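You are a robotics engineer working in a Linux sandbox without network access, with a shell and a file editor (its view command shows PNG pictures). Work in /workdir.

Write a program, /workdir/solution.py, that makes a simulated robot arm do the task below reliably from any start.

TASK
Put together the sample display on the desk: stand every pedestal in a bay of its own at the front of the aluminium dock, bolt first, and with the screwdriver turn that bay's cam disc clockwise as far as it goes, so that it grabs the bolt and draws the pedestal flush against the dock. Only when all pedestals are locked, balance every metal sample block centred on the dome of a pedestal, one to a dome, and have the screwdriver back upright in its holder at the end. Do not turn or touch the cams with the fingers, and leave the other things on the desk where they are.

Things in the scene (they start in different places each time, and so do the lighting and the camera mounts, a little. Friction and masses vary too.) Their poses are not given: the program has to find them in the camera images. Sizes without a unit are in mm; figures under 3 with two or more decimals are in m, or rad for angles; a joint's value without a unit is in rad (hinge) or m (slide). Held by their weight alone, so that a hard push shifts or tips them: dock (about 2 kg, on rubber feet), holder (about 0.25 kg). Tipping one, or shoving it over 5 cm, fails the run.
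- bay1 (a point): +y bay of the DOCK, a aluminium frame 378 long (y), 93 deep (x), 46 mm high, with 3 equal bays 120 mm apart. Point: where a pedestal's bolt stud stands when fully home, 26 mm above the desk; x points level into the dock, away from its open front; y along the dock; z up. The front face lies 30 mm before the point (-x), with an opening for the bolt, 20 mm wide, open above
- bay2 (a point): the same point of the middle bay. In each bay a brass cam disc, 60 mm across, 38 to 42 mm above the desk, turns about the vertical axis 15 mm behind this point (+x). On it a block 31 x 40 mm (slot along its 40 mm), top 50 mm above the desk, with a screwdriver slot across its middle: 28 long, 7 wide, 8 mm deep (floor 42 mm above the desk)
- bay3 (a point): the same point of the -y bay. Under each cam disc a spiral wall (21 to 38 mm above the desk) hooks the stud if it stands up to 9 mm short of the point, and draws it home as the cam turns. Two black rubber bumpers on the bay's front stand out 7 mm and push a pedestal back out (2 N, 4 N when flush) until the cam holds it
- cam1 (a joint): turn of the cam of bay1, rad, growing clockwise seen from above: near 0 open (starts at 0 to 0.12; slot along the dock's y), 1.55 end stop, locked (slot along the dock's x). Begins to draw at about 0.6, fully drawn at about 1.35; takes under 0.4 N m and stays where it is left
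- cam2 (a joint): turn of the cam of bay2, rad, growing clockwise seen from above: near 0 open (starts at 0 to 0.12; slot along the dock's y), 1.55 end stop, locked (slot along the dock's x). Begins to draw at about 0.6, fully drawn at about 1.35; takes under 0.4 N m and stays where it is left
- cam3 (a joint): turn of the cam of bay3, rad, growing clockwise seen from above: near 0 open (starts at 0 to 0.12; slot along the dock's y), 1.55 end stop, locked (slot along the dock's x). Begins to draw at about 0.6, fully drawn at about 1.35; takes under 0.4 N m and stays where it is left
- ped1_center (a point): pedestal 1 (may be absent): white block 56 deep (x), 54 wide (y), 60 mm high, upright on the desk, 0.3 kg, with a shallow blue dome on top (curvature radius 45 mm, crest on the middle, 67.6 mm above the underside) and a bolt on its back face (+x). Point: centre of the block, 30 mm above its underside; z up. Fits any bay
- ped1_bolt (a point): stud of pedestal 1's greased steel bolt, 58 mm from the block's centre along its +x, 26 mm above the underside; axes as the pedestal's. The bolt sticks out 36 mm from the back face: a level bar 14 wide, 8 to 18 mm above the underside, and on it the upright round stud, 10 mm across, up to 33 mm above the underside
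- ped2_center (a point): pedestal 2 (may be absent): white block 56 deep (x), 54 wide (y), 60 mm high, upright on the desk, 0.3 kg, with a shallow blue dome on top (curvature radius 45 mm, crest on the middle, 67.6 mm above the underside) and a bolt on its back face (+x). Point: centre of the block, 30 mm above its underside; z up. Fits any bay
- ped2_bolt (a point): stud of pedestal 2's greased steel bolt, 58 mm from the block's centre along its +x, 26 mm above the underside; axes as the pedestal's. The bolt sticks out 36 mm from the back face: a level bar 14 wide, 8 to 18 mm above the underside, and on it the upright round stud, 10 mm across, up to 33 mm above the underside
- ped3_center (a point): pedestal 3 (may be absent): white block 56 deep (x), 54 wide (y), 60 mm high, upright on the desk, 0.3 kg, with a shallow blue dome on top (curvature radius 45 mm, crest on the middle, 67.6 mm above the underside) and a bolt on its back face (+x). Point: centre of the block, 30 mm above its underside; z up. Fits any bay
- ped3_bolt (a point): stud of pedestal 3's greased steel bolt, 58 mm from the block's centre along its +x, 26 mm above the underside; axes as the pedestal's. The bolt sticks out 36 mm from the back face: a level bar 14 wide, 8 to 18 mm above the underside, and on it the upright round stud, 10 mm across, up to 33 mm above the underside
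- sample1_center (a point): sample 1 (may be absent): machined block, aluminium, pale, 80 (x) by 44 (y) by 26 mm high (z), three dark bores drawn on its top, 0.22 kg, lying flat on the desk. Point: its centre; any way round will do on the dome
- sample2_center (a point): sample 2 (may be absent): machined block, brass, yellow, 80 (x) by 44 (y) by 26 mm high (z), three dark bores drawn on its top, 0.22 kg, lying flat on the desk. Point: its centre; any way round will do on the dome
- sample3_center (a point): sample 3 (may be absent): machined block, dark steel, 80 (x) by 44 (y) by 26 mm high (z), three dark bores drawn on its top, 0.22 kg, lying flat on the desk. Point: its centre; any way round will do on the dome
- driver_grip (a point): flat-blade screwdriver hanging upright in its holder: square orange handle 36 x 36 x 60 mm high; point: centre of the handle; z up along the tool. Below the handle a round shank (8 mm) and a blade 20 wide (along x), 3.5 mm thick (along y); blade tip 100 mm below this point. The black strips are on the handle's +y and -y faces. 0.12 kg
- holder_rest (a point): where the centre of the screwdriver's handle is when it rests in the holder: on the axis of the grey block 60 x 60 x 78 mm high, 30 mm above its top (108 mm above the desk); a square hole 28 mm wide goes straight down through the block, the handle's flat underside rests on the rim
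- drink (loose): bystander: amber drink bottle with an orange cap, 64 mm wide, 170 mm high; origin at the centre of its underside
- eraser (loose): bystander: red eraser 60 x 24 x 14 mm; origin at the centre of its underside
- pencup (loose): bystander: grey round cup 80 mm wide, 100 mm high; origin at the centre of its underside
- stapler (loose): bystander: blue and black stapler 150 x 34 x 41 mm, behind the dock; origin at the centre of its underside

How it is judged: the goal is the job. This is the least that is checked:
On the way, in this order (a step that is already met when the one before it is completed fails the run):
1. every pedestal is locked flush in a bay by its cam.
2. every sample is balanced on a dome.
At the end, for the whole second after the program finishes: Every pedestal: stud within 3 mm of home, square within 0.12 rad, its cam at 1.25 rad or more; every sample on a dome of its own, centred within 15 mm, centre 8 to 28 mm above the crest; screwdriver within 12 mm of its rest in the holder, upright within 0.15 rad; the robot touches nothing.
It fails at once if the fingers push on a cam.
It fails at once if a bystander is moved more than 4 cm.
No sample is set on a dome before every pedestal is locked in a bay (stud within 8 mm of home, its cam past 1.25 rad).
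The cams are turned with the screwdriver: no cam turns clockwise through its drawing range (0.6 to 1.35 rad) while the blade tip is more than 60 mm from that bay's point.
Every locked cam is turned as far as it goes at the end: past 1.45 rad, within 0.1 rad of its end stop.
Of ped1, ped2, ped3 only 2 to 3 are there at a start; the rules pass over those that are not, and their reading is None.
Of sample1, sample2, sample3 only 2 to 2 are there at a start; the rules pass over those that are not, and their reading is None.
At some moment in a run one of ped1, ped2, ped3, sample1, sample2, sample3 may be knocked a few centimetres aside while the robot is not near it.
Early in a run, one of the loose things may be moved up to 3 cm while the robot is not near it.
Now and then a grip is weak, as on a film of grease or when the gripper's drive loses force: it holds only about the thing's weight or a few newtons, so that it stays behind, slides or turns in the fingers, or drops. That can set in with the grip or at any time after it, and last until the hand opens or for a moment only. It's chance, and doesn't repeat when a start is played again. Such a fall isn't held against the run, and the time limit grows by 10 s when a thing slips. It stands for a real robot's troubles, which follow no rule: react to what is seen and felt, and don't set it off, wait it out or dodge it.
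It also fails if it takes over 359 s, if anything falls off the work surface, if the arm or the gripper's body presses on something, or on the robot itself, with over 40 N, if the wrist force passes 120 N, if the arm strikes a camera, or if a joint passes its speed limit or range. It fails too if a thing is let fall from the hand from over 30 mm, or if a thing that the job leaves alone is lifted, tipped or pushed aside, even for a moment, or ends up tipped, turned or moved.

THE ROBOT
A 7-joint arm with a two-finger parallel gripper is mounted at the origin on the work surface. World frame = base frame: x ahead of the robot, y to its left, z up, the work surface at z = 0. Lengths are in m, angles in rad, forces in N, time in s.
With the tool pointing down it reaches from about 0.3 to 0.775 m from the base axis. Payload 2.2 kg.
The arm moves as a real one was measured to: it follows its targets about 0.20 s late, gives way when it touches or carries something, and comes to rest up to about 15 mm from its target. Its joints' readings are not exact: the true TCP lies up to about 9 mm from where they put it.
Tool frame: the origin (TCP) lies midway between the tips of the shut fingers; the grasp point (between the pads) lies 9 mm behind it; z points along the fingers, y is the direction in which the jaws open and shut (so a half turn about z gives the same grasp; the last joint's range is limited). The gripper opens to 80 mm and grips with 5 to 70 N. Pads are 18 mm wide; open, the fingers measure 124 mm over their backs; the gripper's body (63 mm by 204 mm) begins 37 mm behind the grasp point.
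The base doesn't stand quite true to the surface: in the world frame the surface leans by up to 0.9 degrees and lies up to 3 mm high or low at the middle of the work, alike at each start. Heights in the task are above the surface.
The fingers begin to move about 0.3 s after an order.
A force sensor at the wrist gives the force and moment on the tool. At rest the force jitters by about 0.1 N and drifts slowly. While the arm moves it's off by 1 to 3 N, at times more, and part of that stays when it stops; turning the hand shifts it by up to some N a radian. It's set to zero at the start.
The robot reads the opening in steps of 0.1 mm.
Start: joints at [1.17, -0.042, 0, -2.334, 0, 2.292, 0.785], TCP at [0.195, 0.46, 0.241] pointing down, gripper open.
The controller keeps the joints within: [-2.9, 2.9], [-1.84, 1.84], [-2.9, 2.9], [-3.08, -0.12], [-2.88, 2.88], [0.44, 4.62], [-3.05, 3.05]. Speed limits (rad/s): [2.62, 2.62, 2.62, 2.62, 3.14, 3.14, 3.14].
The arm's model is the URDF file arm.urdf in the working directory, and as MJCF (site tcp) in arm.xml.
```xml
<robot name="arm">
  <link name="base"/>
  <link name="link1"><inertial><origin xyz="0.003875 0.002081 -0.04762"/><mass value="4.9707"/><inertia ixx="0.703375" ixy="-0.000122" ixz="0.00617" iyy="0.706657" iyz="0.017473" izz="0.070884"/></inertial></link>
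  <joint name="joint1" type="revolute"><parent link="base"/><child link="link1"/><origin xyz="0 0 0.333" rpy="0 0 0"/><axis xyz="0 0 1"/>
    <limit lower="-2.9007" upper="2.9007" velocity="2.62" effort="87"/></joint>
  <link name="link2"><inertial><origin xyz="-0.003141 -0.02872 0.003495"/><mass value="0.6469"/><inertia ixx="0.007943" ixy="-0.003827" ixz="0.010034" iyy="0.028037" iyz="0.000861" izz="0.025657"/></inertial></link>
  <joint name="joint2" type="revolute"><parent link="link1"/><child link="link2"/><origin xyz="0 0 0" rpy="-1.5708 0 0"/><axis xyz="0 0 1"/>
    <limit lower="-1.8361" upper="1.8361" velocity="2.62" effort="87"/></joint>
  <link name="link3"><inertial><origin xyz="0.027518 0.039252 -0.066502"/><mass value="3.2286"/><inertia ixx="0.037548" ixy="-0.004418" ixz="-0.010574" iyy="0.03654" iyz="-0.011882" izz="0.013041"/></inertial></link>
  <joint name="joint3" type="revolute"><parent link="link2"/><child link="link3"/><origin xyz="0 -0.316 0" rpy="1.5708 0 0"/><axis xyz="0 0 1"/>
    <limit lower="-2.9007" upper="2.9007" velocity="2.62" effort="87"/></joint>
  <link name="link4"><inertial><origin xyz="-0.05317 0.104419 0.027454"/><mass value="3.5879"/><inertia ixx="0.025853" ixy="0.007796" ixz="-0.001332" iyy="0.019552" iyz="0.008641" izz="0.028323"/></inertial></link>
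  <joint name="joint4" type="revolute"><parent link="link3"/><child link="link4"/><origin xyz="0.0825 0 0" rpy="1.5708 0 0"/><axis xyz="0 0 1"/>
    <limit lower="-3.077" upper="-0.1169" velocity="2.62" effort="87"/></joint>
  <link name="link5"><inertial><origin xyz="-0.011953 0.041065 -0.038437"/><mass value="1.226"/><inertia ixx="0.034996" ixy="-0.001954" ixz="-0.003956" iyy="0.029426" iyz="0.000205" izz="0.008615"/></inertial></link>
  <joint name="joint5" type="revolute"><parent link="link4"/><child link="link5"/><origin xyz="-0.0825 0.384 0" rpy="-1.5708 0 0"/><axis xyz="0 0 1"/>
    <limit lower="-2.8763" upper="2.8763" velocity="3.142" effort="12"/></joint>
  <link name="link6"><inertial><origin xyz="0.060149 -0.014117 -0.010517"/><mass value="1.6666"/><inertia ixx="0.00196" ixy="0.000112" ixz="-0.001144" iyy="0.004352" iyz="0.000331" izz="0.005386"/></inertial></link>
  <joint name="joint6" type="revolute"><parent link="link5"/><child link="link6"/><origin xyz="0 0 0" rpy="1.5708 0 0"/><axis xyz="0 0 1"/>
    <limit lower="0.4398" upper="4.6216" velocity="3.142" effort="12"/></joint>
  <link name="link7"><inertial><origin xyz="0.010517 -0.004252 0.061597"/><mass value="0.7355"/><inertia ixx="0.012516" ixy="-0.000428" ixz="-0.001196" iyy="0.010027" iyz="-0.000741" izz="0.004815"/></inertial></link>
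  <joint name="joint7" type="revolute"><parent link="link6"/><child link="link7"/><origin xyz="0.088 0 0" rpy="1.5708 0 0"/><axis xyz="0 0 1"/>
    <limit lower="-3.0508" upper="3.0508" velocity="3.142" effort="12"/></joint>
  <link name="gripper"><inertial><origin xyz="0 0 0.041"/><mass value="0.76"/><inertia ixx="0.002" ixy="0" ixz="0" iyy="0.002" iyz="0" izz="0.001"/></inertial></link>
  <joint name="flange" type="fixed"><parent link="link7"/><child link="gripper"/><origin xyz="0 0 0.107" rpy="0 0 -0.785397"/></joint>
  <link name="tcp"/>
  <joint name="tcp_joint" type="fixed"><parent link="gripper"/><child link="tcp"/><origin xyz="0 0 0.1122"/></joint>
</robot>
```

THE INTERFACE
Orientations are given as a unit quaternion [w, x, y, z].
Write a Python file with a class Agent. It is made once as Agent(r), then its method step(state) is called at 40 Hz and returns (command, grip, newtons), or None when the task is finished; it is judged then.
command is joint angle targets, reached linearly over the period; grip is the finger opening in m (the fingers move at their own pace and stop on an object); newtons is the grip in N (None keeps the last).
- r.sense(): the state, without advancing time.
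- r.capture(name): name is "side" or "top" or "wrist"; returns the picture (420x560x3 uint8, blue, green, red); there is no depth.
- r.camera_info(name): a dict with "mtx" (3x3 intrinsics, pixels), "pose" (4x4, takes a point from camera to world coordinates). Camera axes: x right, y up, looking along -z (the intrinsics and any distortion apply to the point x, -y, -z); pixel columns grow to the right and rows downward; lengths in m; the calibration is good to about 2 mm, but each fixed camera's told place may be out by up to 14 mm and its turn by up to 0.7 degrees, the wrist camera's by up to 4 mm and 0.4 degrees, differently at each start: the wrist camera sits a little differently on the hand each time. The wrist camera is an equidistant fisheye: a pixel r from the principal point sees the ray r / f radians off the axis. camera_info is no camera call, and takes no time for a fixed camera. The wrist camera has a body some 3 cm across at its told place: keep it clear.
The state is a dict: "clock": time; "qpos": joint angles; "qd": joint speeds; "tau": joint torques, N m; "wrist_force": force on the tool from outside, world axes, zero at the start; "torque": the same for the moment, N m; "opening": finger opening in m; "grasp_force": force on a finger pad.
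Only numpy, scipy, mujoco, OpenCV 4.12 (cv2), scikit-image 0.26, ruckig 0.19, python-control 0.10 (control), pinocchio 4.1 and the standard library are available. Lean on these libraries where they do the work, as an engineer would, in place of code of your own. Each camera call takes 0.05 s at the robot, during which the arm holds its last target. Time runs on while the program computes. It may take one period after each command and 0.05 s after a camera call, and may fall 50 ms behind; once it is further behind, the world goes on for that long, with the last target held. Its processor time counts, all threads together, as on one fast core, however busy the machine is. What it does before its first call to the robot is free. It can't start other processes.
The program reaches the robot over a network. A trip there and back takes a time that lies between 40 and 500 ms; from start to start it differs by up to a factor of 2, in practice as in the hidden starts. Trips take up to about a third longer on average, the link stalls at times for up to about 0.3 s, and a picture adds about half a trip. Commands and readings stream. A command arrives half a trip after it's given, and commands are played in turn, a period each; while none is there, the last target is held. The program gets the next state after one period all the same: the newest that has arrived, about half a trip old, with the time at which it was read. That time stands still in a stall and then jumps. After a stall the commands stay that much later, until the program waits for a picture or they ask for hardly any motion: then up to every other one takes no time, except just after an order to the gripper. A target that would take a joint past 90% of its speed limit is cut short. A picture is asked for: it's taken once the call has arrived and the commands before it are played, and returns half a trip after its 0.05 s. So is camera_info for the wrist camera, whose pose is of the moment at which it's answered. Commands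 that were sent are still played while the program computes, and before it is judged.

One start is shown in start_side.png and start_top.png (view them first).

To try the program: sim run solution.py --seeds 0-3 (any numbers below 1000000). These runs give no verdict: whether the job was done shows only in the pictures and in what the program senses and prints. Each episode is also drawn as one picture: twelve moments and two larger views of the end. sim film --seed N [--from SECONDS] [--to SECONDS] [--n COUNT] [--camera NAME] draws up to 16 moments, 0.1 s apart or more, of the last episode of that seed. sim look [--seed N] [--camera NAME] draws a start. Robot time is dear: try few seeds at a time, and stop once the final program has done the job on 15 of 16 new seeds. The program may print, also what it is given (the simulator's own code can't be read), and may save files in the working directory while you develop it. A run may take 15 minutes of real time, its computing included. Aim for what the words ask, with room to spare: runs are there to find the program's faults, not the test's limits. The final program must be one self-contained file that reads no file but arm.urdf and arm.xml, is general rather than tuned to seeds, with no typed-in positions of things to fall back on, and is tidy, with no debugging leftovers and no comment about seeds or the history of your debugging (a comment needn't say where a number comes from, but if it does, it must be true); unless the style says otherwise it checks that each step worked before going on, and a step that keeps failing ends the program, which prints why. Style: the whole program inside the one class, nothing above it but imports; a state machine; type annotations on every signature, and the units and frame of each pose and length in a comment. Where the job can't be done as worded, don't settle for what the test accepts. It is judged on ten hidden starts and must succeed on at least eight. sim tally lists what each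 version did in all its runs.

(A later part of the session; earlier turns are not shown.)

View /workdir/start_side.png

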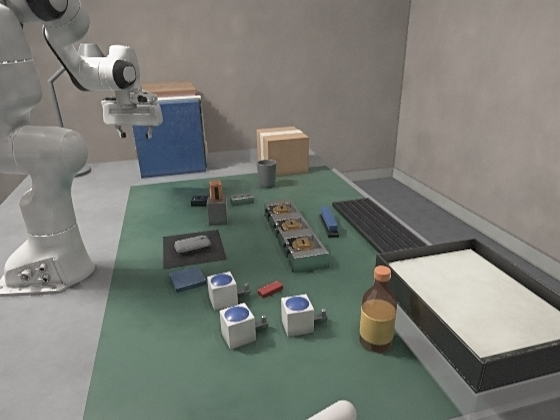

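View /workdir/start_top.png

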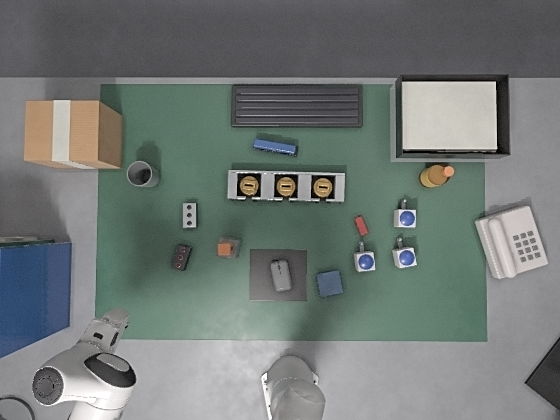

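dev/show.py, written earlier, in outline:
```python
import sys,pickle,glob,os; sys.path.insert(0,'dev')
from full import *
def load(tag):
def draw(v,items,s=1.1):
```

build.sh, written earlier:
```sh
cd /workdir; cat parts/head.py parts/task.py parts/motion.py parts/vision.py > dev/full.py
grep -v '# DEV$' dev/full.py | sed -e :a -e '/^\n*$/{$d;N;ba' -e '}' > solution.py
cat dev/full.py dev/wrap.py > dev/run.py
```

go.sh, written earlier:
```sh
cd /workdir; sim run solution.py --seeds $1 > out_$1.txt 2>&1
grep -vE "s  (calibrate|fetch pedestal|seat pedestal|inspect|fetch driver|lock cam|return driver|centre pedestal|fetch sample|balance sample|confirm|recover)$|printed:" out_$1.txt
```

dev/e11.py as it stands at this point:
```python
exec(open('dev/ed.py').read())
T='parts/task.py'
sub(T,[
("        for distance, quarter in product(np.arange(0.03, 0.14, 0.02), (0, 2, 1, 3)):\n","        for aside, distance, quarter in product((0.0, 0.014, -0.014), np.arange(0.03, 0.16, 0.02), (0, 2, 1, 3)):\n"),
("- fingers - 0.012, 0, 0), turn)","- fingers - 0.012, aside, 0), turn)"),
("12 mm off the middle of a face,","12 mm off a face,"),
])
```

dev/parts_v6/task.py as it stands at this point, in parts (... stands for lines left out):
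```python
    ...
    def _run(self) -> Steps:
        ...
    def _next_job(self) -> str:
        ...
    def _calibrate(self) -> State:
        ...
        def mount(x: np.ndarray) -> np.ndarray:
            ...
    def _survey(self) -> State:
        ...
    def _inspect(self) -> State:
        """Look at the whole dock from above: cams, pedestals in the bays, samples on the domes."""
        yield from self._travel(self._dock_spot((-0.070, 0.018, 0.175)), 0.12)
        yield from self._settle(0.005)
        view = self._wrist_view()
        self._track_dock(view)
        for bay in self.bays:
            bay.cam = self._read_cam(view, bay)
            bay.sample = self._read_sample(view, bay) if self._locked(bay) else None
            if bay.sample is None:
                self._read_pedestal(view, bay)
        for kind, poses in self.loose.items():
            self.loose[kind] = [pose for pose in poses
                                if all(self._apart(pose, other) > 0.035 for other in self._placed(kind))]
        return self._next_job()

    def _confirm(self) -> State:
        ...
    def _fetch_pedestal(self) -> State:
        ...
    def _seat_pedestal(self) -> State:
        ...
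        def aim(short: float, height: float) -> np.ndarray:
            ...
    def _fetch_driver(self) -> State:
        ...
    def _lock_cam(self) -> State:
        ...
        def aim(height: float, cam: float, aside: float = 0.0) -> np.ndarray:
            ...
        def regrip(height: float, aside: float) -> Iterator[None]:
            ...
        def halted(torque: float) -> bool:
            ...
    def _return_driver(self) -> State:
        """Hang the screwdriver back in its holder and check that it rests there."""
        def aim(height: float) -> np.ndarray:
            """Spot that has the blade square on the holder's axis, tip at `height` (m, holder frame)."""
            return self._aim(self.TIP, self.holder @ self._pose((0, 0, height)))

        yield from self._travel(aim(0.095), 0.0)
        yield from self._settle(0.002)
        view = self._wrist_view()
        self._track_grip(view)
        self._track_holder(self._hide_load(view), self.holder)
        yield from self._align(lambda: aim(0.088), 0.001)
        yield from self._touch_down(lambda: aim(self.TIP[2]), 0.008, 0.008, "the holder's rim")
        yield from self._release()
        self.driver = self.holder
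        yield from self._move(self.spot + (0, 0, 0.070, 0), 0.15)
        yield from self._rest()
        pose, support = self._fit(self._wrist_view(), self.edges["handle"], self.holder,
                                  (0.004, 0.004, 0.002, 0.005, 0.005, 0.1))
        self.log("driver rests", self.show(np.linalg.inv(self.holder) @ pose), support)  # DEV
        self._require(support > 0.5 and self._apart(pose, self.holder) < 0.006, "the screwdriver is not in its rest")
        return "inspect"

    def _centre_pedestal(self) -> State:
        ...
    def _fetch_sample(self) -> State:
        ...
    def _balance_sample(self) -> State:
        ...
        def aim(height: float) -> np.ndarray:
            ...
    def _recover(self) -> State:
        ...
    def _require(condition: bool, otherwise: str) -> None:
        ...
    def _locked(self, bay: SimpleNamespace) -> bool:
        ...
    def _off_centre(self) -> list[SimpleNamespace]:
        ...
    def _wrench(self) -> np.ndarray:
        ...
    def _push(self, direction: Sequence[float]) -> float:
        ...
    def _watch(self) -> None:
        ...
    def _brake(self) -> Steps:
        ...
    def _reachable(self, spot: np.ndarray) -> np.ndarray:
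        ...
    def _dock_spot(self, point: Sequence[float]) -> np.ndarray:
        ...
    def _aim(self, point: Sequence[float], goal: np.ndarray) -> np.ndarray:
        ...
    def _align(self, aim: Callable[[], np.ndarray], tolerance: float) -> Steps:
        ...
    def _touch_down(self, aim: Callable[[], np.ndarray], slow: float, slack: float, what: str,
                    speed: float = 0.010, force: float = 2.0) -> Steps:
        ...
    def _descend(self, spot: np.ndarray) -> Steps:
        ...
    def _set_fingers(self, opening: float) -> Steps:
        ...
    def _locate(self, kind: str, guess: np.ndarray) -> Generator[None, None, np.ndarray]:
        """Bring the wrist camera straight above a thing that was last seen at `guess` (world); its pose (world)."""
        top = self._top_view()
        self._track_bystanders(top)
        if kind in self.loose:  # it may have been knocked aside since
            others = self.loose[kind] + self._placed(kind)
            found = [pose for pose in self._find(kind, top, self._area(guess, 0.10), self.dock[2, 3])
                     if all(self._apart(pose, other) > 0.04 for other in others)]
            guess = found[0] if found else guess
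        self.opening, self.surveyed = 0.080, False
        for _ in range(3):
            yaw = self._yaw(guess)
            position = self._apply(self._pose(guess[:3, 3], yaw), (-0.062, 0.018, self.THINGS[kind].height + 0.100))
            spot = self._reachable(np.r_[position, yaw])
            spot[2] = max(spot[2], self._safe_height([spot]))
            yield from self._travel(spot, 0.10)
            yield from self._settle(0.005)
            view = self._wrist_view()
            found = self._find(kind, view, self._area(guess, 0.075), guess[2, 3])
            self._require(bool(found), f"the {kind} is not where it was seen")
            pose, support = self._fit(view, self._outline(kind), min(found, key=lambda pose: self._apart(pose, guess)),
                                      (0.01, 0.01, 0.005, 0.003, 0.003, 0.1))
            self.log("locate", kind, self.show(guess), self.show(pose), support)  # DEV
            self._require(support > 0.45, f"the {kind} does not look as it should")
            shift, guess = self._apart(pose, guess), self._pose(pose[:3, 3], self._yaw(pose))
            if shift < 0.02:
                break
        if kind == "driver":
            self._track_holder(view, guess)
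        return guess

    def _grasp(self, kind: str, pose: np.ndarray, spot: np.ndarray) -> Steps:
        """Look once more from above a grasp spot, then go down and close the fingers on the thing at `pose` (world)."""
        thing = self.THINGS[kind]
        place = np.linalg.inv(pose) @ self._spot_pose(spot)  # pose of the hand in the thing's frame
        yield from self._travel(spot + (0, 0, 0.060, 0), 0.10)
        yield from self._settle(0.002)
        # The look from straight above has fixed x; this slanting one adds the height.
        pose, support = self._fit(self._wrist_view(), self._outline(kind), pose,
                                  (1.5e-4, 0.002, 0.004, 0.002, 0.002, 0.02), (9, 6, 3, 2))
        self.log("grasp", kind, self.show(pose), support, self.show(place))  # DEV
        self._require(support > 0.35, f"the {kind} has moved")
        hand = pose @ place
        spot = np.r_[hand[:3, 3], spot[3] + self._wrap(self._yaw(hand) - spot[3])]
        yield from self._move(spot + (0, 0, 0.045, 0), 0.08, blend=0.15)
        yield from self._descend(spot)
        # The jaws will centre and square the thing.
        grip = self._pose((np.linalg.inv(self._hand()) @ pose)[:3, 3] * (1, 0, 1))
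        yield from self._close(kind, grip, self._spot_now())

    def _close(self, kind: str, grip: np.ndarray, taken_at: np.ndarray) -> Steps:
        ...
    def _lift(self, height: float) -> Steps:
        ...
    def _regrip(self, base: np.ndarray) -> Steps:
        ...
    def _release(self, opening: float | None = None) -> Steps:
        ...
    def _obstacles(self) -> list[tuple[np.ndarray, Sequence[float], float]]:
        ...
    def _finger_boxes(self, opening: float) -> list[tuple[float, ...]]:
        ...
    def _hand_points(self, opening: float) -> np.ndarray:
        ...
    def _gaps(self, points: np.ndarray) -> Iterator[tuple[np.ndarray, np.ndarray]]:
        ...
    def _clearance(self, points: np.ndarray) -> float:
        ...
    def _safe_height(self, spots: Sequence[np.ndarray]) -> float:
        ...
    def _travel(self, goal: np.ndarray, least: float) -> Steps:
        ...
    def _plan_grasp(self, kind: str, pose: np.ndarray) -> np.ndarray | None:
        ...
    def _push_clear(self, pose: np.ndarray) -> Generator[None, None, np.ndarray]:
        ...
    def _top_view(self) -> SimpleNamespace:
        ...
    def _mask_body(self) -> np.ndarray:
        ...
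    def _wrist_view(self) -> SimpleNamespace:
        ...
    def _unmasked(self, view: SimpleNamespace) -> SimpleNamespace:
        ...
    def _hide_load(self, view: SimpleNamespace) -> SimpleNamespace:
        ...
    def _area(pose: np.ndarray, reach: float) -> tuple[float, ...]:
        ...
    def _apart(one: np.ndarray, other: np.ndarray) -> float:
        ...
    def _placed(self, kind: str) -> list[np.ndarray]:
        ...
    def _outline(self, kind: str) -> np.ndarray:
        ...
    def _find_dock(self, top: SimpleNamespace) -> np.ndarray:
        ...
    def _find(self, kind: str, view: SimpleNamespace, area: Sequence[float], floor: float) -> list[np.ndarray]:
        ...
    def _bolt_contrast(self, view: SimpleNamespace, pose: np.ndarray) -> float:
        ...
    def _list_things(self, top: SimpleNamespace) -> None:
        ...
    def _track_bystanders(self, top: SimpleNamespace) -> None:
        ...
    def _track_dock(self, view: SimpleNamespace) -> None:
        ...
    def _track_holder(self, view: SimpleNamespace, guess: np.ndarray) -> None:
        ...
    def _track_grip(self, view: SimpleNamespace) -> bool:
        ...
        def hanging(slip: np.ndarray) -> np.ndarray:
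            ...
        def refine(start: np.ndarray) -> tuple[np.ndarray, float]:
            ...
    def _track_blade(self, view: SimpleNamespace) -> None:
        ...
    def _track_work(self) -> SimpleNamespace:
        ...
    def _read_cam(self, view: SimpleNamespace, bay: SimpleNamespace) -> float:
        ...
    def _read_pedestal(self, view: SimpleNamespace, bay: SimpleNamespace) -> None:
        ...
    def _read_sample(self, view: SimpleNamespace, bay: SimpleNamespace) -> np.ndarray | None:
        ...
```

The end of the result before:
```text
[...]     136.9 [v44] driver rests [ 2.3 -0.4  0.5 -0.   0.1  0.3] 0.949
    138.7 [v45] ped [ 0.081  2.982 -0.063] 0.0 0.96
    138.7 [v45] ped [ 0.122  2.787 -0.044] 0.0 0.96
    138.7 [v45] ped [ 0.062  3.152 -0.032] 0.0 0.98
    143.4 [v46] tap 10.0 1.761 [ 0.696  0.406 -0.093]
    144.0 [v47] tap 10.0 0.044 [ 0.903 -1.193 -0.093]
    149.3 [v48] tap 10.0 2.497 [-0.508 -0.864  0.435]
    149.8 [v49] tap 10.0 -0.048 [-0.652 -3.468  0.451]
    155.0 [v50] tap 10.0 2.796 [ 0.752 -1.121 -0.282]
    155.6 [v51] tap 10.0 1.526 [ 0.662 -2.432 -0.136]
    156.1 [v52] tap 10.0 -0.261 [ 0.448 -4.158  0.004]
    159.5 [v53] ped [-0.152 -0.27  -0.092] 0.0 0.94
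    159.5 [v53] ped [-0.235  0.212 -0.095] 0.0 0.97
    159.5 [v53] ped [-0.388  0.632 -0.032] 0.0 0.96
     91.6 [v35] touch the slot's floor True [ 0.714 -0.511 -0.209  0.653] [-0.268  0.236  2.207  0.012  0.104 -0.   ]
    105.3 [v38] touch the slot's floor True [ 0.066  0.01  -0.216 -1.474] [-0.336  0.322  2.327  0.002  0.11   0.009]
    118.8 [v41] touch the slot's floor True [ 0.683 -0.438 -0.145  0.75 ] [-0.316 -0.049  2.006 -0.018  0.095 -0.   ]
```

```bash
cd /workdir; python dev/show.py 090453_413 45,46 1.65 a.png; python dev/show.py 090453_432 43,44 1.65 b.png; python -c "
import cv2,numpy as np;cv2.imwrite('m1.png',np.vstack([cv2.imread('a.png'),cv2.imread('b.png')]))"
```

View /workdir/m1.png

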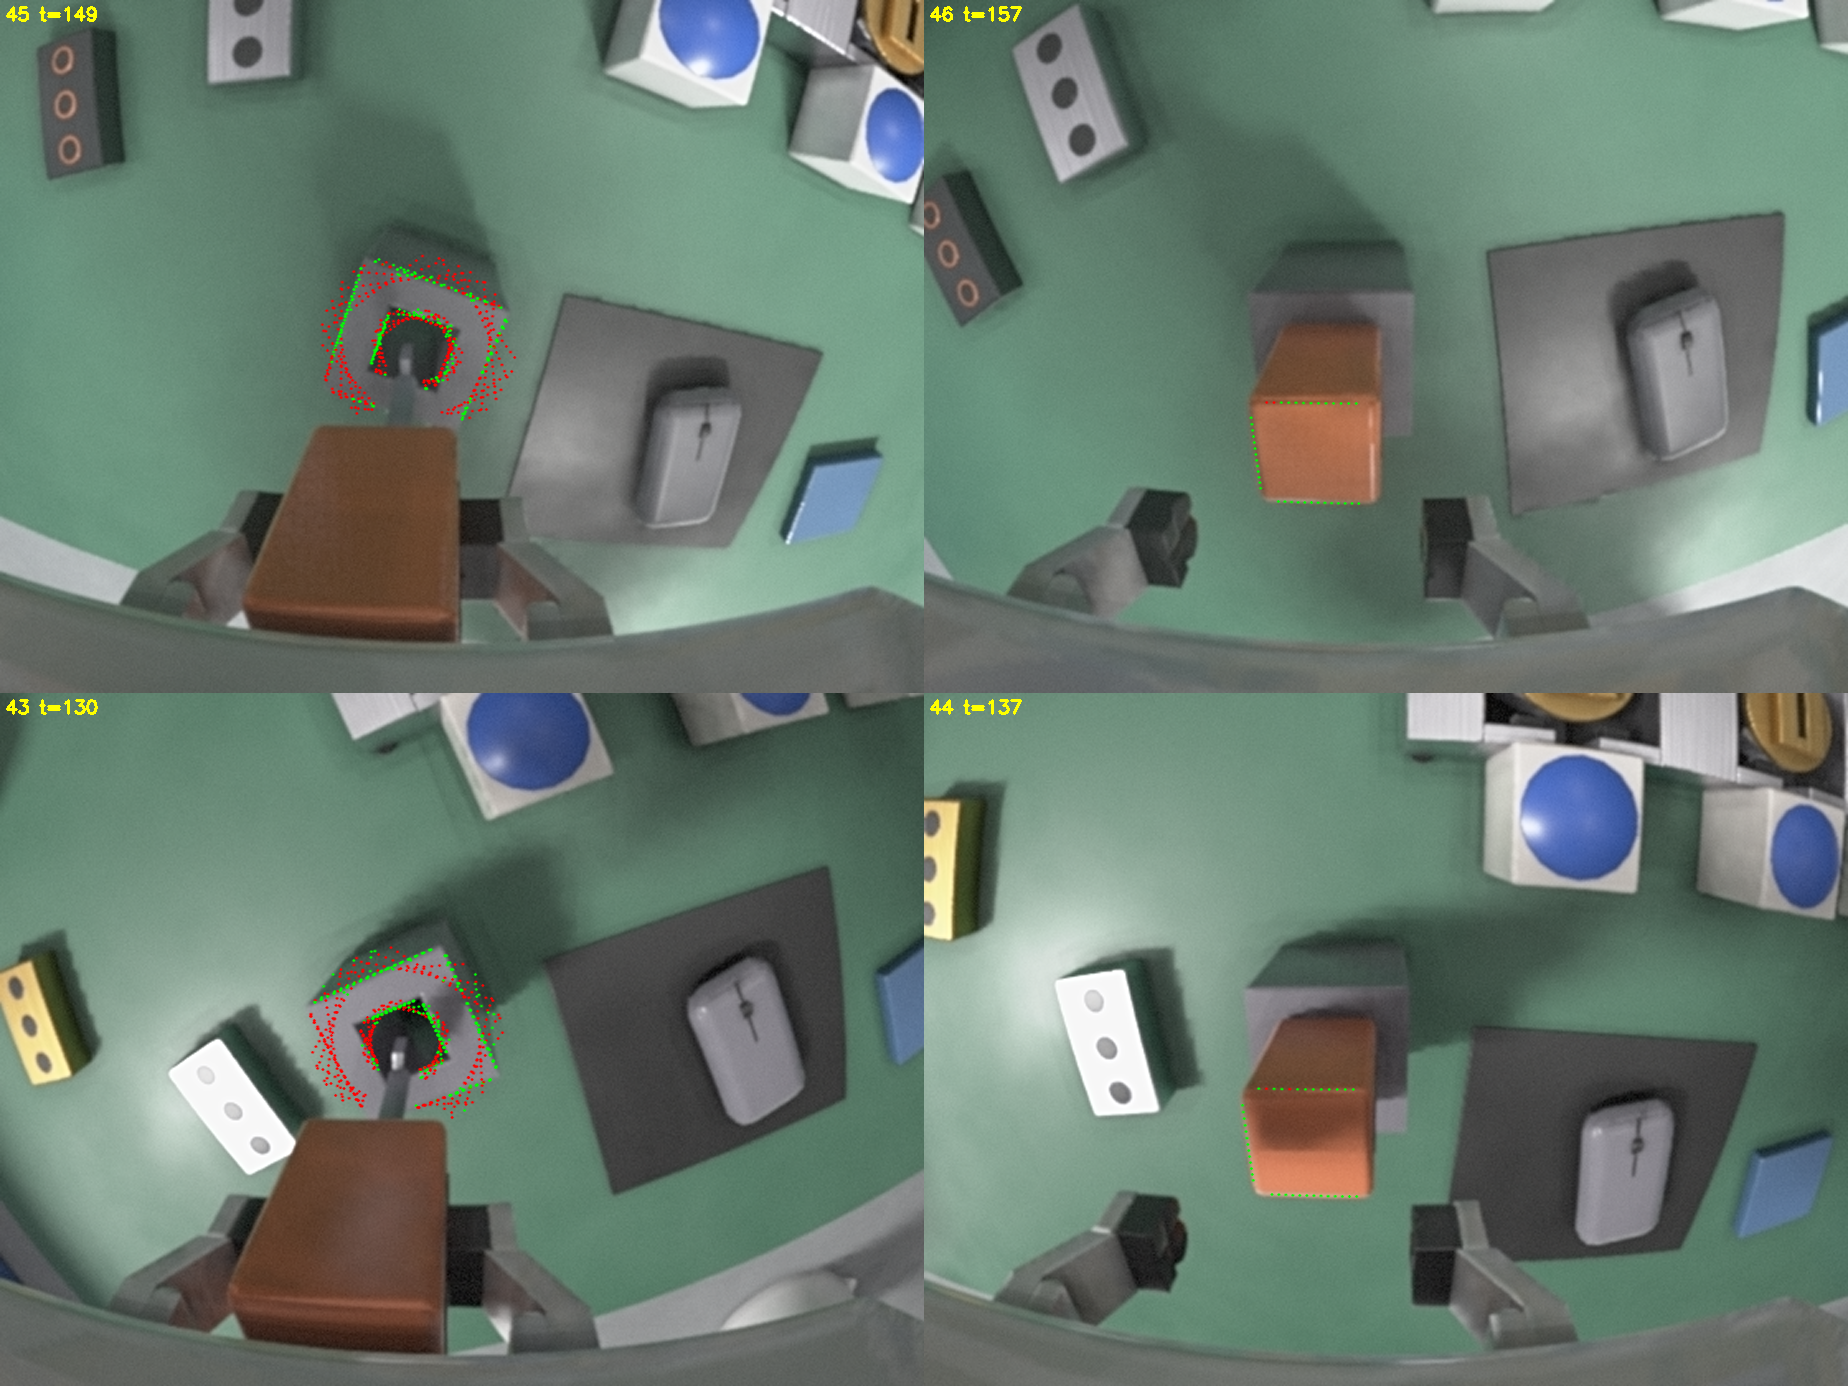

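```bash
cd /workdir; awk 'length>120' solution.py; python -m pyflakes solution.py; md5sum solution.py; sh dev/go.sh 300-303
```

```text
7fd6c6e85d8ad38cc42d58905646cdc0  solution.py
seed 300: ran (176.85 s, 6.39 s of it while the program computed)
  peaks (forces smoothed over 0.04 s; joint_speed as a share of its limit): {'wrist_N': 6.6, 'joint_speed': 0.66}
     175.1 s  bay 2: stud 0.8 mm from home, cam 1.55 rad, sample 1.7 mm off
     175.1 s  bay 3: stud 0.4 mm from home, cam 1.54 rad, sample 0.8 mm off
     175.1 s  done
seed 301: ran (250.81 s, 8.08 s of it while the program computed)
  peaks (forces smoothed over 0.04 s; joint_speed as a share of its limit): {'wrist_N': 5.45, 'joint_speed': 0.56}
      36.5 s  moving the pedestal to where the hand has room
     211.8 s  moving the sample to where the hand has room
     248.8 s  bay 1: stud 1.0 mm from home, cam 1.55 rad, sample none
     248.8 s  bay 2: stud 0.6 mm from home, cam 1.54 rad, sample 2.4 mm off
     248.8 s  bay 3: stud 0.5 mm from home, cam 1.55 rad, sample 1.8 mm off
     248.8 s  done
seed 302: stopped at 369.01 s: out of time (369.01 s, 15.28 s of it while the program computed)
  peaks (forces smoothed over 0.04 s; joint_speed as a share of its limit): {'wrist_N': 4.48, 'joint_speed': 0.66}
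     151.1 s  return driver failed: a cam has not locked its pedestal
     154.1 s  survey
     171.5 s  open cam
     206.6 s  the driver has slipped in the fingers
     206.6 s  gripping the driver anew
     240.2 s  return driver failed: a cam has not locked its pedestal
     243.2 s  survey
     260.3 s  open cam
     323.6 s  return driver failed: a cam has not locked its pedestal
     326.7 s  survey
     344.3 s  open cam
seed 303: ran (182.23 s, 6.58 s of it while the program computed)
  peaks (forces smoothed over 0.04 s; joint_speed as a share of its limit): {'wrist_N': 5.81, 'joint_speed': 0.66}
      76.1 s  lock cam failed: the driver missed the slot's floor by 8 mm
     180.5 s  bay 2: stud 0.1 mm from home, cam 1.54 rad, sample 0.6 mm off
     180.5 s  bay 3: stud 0.4 mm from home, cam 1.54 rad, sample 2.7 mm off
     180.5 s  done
seed 300 drawn, picture: /workdir/pics/film_39_300.png
seed 301 drawn, picture: /workdir/pics/film_39_301.png
seed 302 drawn, picture: /workdir/pics/film_39_302.png
seed 303 drawn, picture: /workdir/pics/film_39_303.png
4 run
```

View /workdir/pics/film_39_302.png

```bash
cd /workdir; sed -n '/seed 302/,/seed 303/p' out_300-303.txt | head -50; sim film --seed 302 --from 148 --to 162 --n 4 --camera wrist
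```

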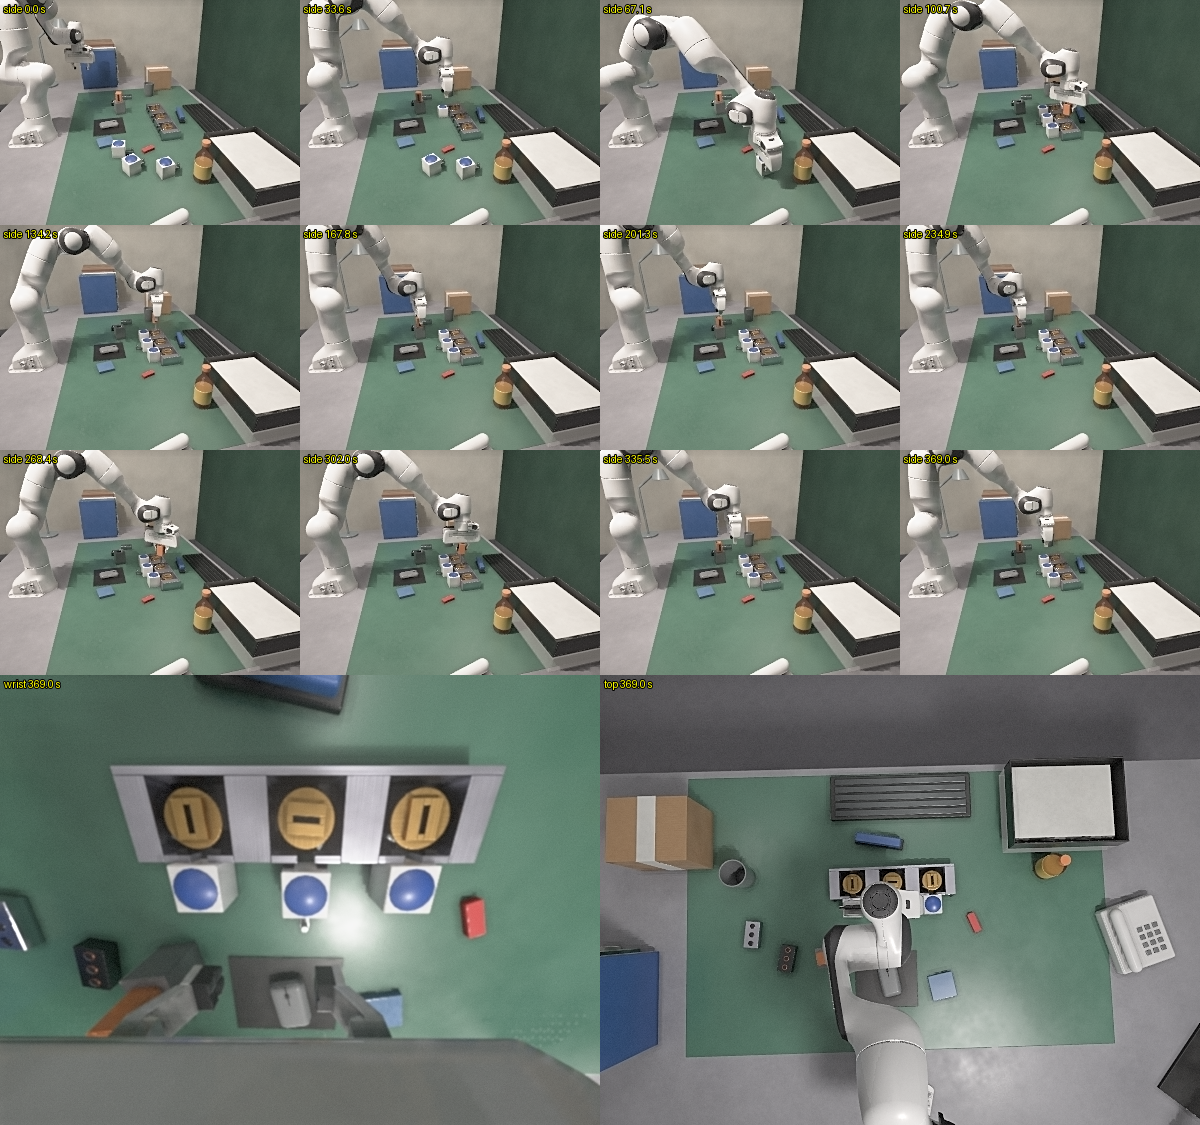

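```text
seed 302: stopped at 369.01 s: out of time (369.01 s, 15.28 s of it while the program computed)
  peaks (forces smoothed over 0.04 s; joint_speed as a share of its limit): {'wrist_N': 4.48, 'joint_speed': 0.66}
  printed:
       0.1 s  calibrate
       8.2 s  fetch pedestal
      19.2 s  seat pedestal
      33.4 s  fetch pedestal
      44.5 s  seat pedestal
      58.5 s  fetch pedestal
      67.3 s  seat pedestal
      81.2 s  fetch driver
      91.0 s  lock cam
     106.8 s  lock cam
     121.7 s  lock cam
     137.7 s  lock cam
     137.7 s  return driver
     151.1 s  return driver failed: a cam has not locked its pedestal
     152.5 s  recover
     154.1 s  survey
     156.7 s  inspect
     161.5 s  fetch driver
     171.5 s  lock cam
     171.5 s  open cam
     185.6 s  lock cam
     185.6 s  return driver
     197.1 s  fetch driver
     206.6 s  the driver has slipped in the fingers
     206.6 s  gripping the driver anew
     212.2 s  lock cam
     228.1 s  lock cam
     228.1 s  return driver
     240.2 s  return driver failed: a cam has not locked its pedestal
     241.5 s  recover
     243.2 s  survey
     245.5 s  inspect
     250.3 s  fetch driver
     260.3 s  lock cam
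     260.3 s  open cam
     273.8 s  lock cam
     273.8 s  return driver
     285.5 s  fetch driver
     296.1 s  lock cam
     311.6 s  lock cam
     311.6 s  return driver
     323.6 s  return driver failed: a cam has not locked its pedestal
     325.0 s  recover
     326.7 s  survey
     329.3 s  inspect
     334.1 s  fetch driver
     344.3 s  lock cam
picture: /workdir/pics/part_3_302.png
```

```bash
cd /workdir; sim film --seed 302 --from 35.5 --to 56 --n 12 --camera wrist
```

```text
picture: /workdir/pics/part_4_302.png
```

View /workdir/pics/part_4_302.png

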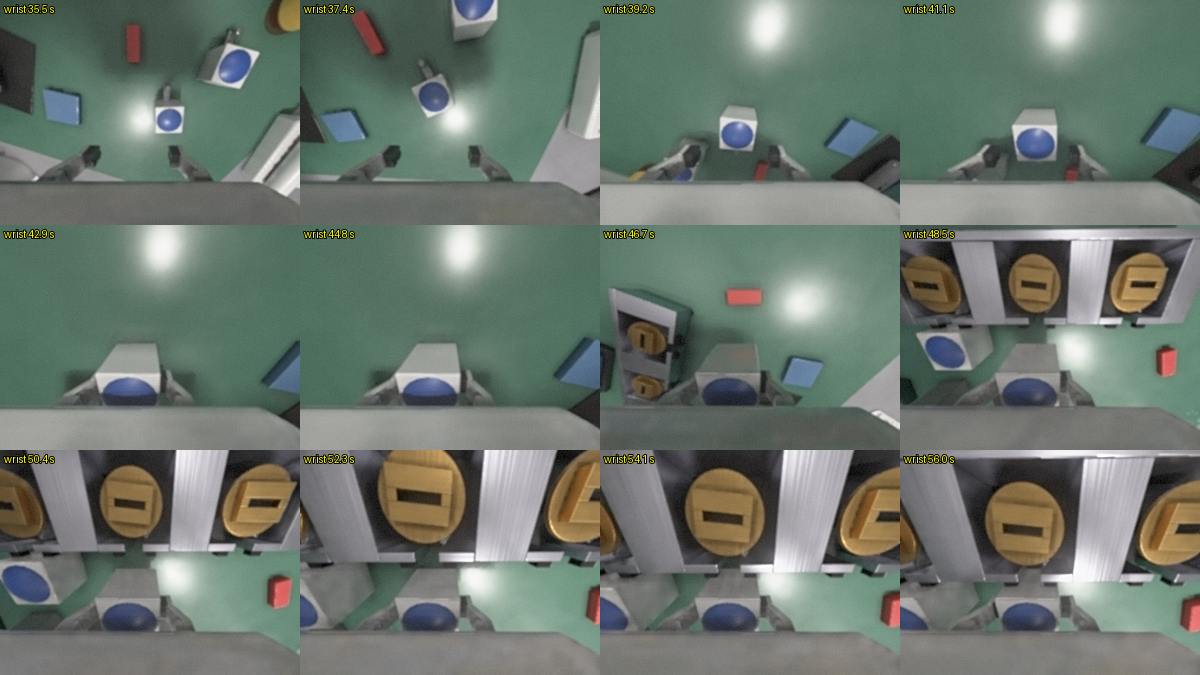

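```bash
cd /workdir; python - <<'EOF'
exec(open('dev/ed.py').read())
T='parts/task.py'
sub(T,[('''            pose, support = self._fit(view, self._outline(kind), min(found, key=lambda pose: self._apart(pose, guess)),
                                      (0.01, 0.01, 0.005, 0.003, 0.003, 0.1))
''','''            nearest = min(found, key=lambda pose: self._apart(pose, guess))
            turns = np.arange(4 if kind == "pedestal" else 1) * np.pi / 2  # only its bolt tells a pedestal's back
            fits = [self._fit(view, self._outline(kind), nearest @ self._pose((0, 0, 0), turn),
                              (0.01, 0.01, 0.005, 0.003, 0.003, 0.1)) for turn in turns]
            pose, support = max(fits, key=lambda fit: self._support(view, fit[0], self.edges["bolt"]))
            self.log("bolt", [round(self._support(view, fit[0], self.edges["bolt"]), 2) for fit in fits])  # DEV
'''),
('''        pose, support = self._fit(self._wrist_view(), self._outline(kind), pose,
                                  (1.5e-4, 0.002, 0.004, 0.002, 0.002, 0.02), (9, 6, 3, 2))
''','''        view = self._wrist_view()
        pose, support = self._fit(view, self._outline(kind), pose, (1.5e-4, 0.002, 0.004, 0.002, 0.002, 0.02),
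                                  (9, 6, 3, 2))
        self.log("bolt2", self._support(view, pose, self.edges["bolt"]))  # DEV
'''),
('''        self._require(support > 0.35, f"the {kind} has moved")
''','''        self._require(support > 0.35, f"the {kind} has moved")
        self._require(kind != "pedestal" or self._support(view, pose, self.edges["bolt"]) > 0.3,
                      "the pedestal's bolt is not where it should be")
''')])
EOF
sh build.sh; cat dev/run.py > dev/short.py; cat >> dev/short.py <<'EOF'
B2=Agent
class Agent(B2):
    def _fetch_driver(s):
        yield
        return 'done'
EOF
sim run dev/short.py --seeds 302,8,9 | grep -v peaks;  cat > dev/t7.py <<'EOF'
import sys,re; sys.path.insert(0,'dev')
from show import *
for f in sorted(glob.glob('data/0*.log')):
    s=open(f).read(); V,F,_=load(f[5:-4])
    for k,i in re.findall(r'\[v(\d+)\] (locate|grasp) pedestal',s) and [(b,int(a)) for a,b in re.findall(r'\[v(\d+)\] (locate|grasp) pedestal',s)]:
        p=max([x for x in F if x[0]==i],key=lambda x:x[3])[2]; v=V[i]
        print(f[5:-4],k,i,[round(A._support(v,A._fit(v,A.edges['pedestal'],p@A._pose((0,0,0),t*np.pi/2),(.01,.01,.005,.003,.003,.1))[0],A.edges['bolt']),2) for t in range(4)])
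EOF
python dev/t7.py
```

```text
seed 302: ran (80.11 s, 4.05 s of it while the program computed)
  printed:
    tag 092026_429
      78.6 s  done
seed 8: ran (62.53 s, 3.57 s of it while the program computed)
  printed:
    tag 092026_439
      42.6 s  the pedestal has slipped in the fingers
      42.6 s  gripping the pedestal anew
      61.0 s  done
seed 9: ran (83.05 s, 4.96 s of it while the program computed)
  printed:
    tag 092026_435
      81.5 s  done
seed 8 drawn, picture: /workdir/pics/film_42_8.png
seed 9 drawn, picture: /workdir/pics/film_42_9.png
seed 302 drawn, picture: /workdir/pics/film_42_302.png
3 run
090453_413 locate 5 [1.0, 0.04, 0.05, 0.0]
090453_413 grasp 6 [0.93, 0.18, 0.04, 0.0]
090453_413 locate 13 [1.0, 0.0, 0.11, 0.04]
090453_413 locate 15 [1.0, 0.0, 0.11, 0.03]
090453_413 grasp 16 [0.96, 0.11, 0.53, 0.0]
090453_413 locate 23 [1.0, 0.0, 0.05, 0.0]
090453_413 grasp 24 [0.96, 0.16, 0.11, 0.0]
090453_432 locate 5 [1.0, 0.26, 0.05, 0.0]
090453_432 grasp 6 [0.85, 0.26, 0.07, 0.0]
090453_432 locate 13 [0.97, 0.0, 0.08, 0.0]
090453_432 grasp 14 [0.95, 0.05, 0.03, 0.05]
090453_432 locate 21 [0.92, 0.0, 0.03, 0.0]
090453_432 grasp 22 [0.96, 0.21, 0.0, 0.05]
092026_429 locate 5 [1.0, 0.04, 0.05, 0.0]
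092026_429 grasp 6 [0.63, 0.16, 0.07, 0.0]
092026_429 locate 13 [1.0, 0.07, 0.08, 0.04]
092026_429 grasp 14 [0.74, 0.13, 0.0, 0.0]
092026_429 locate 21 [1.0, 0.0, 0.03, 0.0]
092026_429 grasp 22 [0.74, 0.03, 0.05, 0.0]
092026_435 locate 5 [1.0, 0.23, 0.08, 0.0]
092026_435 grasp 6 [0.85, 0.18, 0.0, 0.0]
092026_435 locate 13 [1.0, 0.0, 0.05, 0.0]
092026_435 grasp 14 [1.0, 0.13, 0.04, 0.03]
092026_435 locate 21 [1.0, 0.0, 0.08, 0.11]
092026_435 grasp 22 [0.78, 0.11, 0.0, 0.05]
092026_439 locate 5 [1.0, 0.15, 0.05, 0.0]
092026_439 grasp 6 [1.0, 0.21, 0.0, 0.0]
092026_439 locate 13 [1.0, 0.07, 0.08, 0.0]
092026_439 grasp 14 [0.96, 0.03, 0.04, 0.0]
```

```bash
cd /workdir; awk 'length>120' solution.py; python -m pyflakes solution.py; md5sum solution.py; sh dev/go.sh 310-313
```

```text
bf954efe307ce546fa0785b14a7ed6a8  solution.py
seed 310: ran (181.12 s, 7.27 s of it while the program computed)
  peaks (forces smoothed over 0.04 s; joint_speed as a share of its limit): {'wrist_N': 5.89, 'joint_speed': 0.64}
     148.5 s  moving the sample to where the hand has room
     179.4 s  bay 2: stud 0.5 mm from home, cam 1.55 rad, sample 2.6 mm off
     179.4 s  bay 3: stud 0.9 mm from home, cam 1.53 rad, sample 1.9 mm off
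     179.4 s  done
seed 311: ran (232.51 s, 7.88 s of it while the program computed)
  peaks (forces smoothed over 0.04 s; joint_speed as a share of its limit): {'wrist_N': 6.36, 'joint_speed': 0.59}
     230.6 s  bay 1: stud 0.5 mm from home, cam 1.55 rad, sample none
     230.6 s  bay 2: stud 1.1 mm from home, cam 1.55 rad, sample 0.6 mm off
     230.6 s  bay 3: stud 1.1 mm from home, cam 1.54 rad, sample 0.8 mm off
     230.6 s  done
seed 312: ran (222.27 s, 8.04 s of it while the program computed)
  peaks (forces smoothed over 0.04 s; joint_speed as a share of its limit): {'wrist_N': 8.94, 'joint_speed': 0.67}
      87.5 s  the driver has slipped in the fingers
      87.5 s  gripping the driver anew
     220.4 s  bay 1: stud 0.4 mm from home, cam 1.55 rad, sample none
     220.4 s  bay 2: stud 0.2 mm from home, cam 1.54 rad, sample 1.5 mm off
     220.4 s  bay 3: stud 0.4 mm from home, cam 1.54 rad, sample 0.6 mm off
     220.4 s  done
seed 313: ran (231.62 s, 8.03 s of it while the program computed)
  peaks (forces smoothed over 0.04 s; joint_speed as a share of its limit): {'wrist_N': 7.49, 'joint_speed': 0.68}
      69.1 s  the pedestal has slipped in the fingers
      69.1 s  gripping the pedestal anew
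     229.7 s  bay 1: stud 1.3 mm from home, cam 1.55 rad, sample none
     229.7 s  bay 2: stud 0.3 mm from home, cam 1.55 rad, sample 1.1 mm off
     229.7 s  bay 3: stud 0.5 mm from home, cam 1.54 rad, sample 2.2 mm off
     229.7 s  done
seed 310 drawn, picture: /workdir/pics/film_46_310.png
seed 311 drawn, picture: /workdir/pics/film_46_311.png
seed 312 drawn, picture: /workdir/pics/film_46_312.png
seed 313 drawn, picture: /workdir/pics/film_46_313.png
4 run
```

```bash
cd /workdir; sh dev/go.sh 314-317
```

```text
seed 314: ran (218.74 s, 7.44 s of it while the program computed)
  peaks (forces smoothed over 0.04 s; joint_speed as a share of its limit): {'wrist_N': 7.05, 'joint_speed': 0.68}
      18.9 s  the pedestal has slipped in the fingers
      18.9 s  gripping the pedestal anew
     216.8 s  bay 1: stud 0.5 mm from home, cam 1.55 rad, sample none
     216.8 s  bay 2: stud 0.5 mm from home, cam 1.56 rad, sample 1.9 mm off
     216.8 s  bay 3: stud 1.0 mm from home, cam 1.54 rad, sample 1.0 mm off
     216.8 s  done
seed 315: ran (224.71 s, 7.38 s of it while the program computed)
  peaks (forces smoothed over 0.04 s; joint_speed as a share of its limit): {'wrist_N': 5.84, 'joint_speed': 0.67}
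      91.5 s  gripping the driver anew
      96.5 s  gripping the driver anew
     222.8 s  bay 1: stud 0.5 mm from home, cam 1.56 rad, sample none
     222.8 s  bay 2: stud 0.3 mm from home, cam 1.55 rad, sample 1.9 mm off
     222.8 s  bay 3: stud 1.2 mm from home, cam 1.55 rad, sample 0.3 mm off
     222.8 s  done
seed 316: ran (225.41 s, 7.48 s of it while the program computed)
  peaks (forces smoothed over 0.04 s; joint_speed as a share of its limit): {'wrist_N': 5.18, 'joint_speed': 0.66}
     184.5 s  the sample has slipped in the fingers
     184.5 s  gripping the sample anew
     223.5 s  bay 1: stud 0.4 mm from home, cam 1.55 rad, sample none
     223.5 s  bay 2: stud 0.3 mm from home, cam 1.54 rad, sample 0.9 mm off
     223.5 s  bay 3: stud 0.5 mm from home, cam 1.54 rad, sample 3.2 mm off
     223.5 s  done
seed 317: ran (176.49 s, 6.92 s of it while the program computed)
  peaks (forces smoothed over 0.04 s; joint_speed as a share of its limit): {'wrist_N': 6.39, 'joint_speed': 0.62}
       7.9 s  calibrate failed: the wrist camera's views of the dock disagree
     174.7 s  bay 2: stud 1.0 mm from home, cam 1.55 rad, sample 0.9 mm off
     174.7 s  bay 3: stud 1.0 mm from home, cam 1.53 rad, sample 1.3 mm off
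     174.7 s  done
seed 314 drawn, picture: /workdir/pics/film_50_314.png
seed 315 drawn, picture: /workdir/pics/film_50_315.png
seed 316 drawn, picture: /workdir/pics/film_50_316.png
seed 317 drawn, picture: /workdir/pics/film_50_317.png
4 run
```

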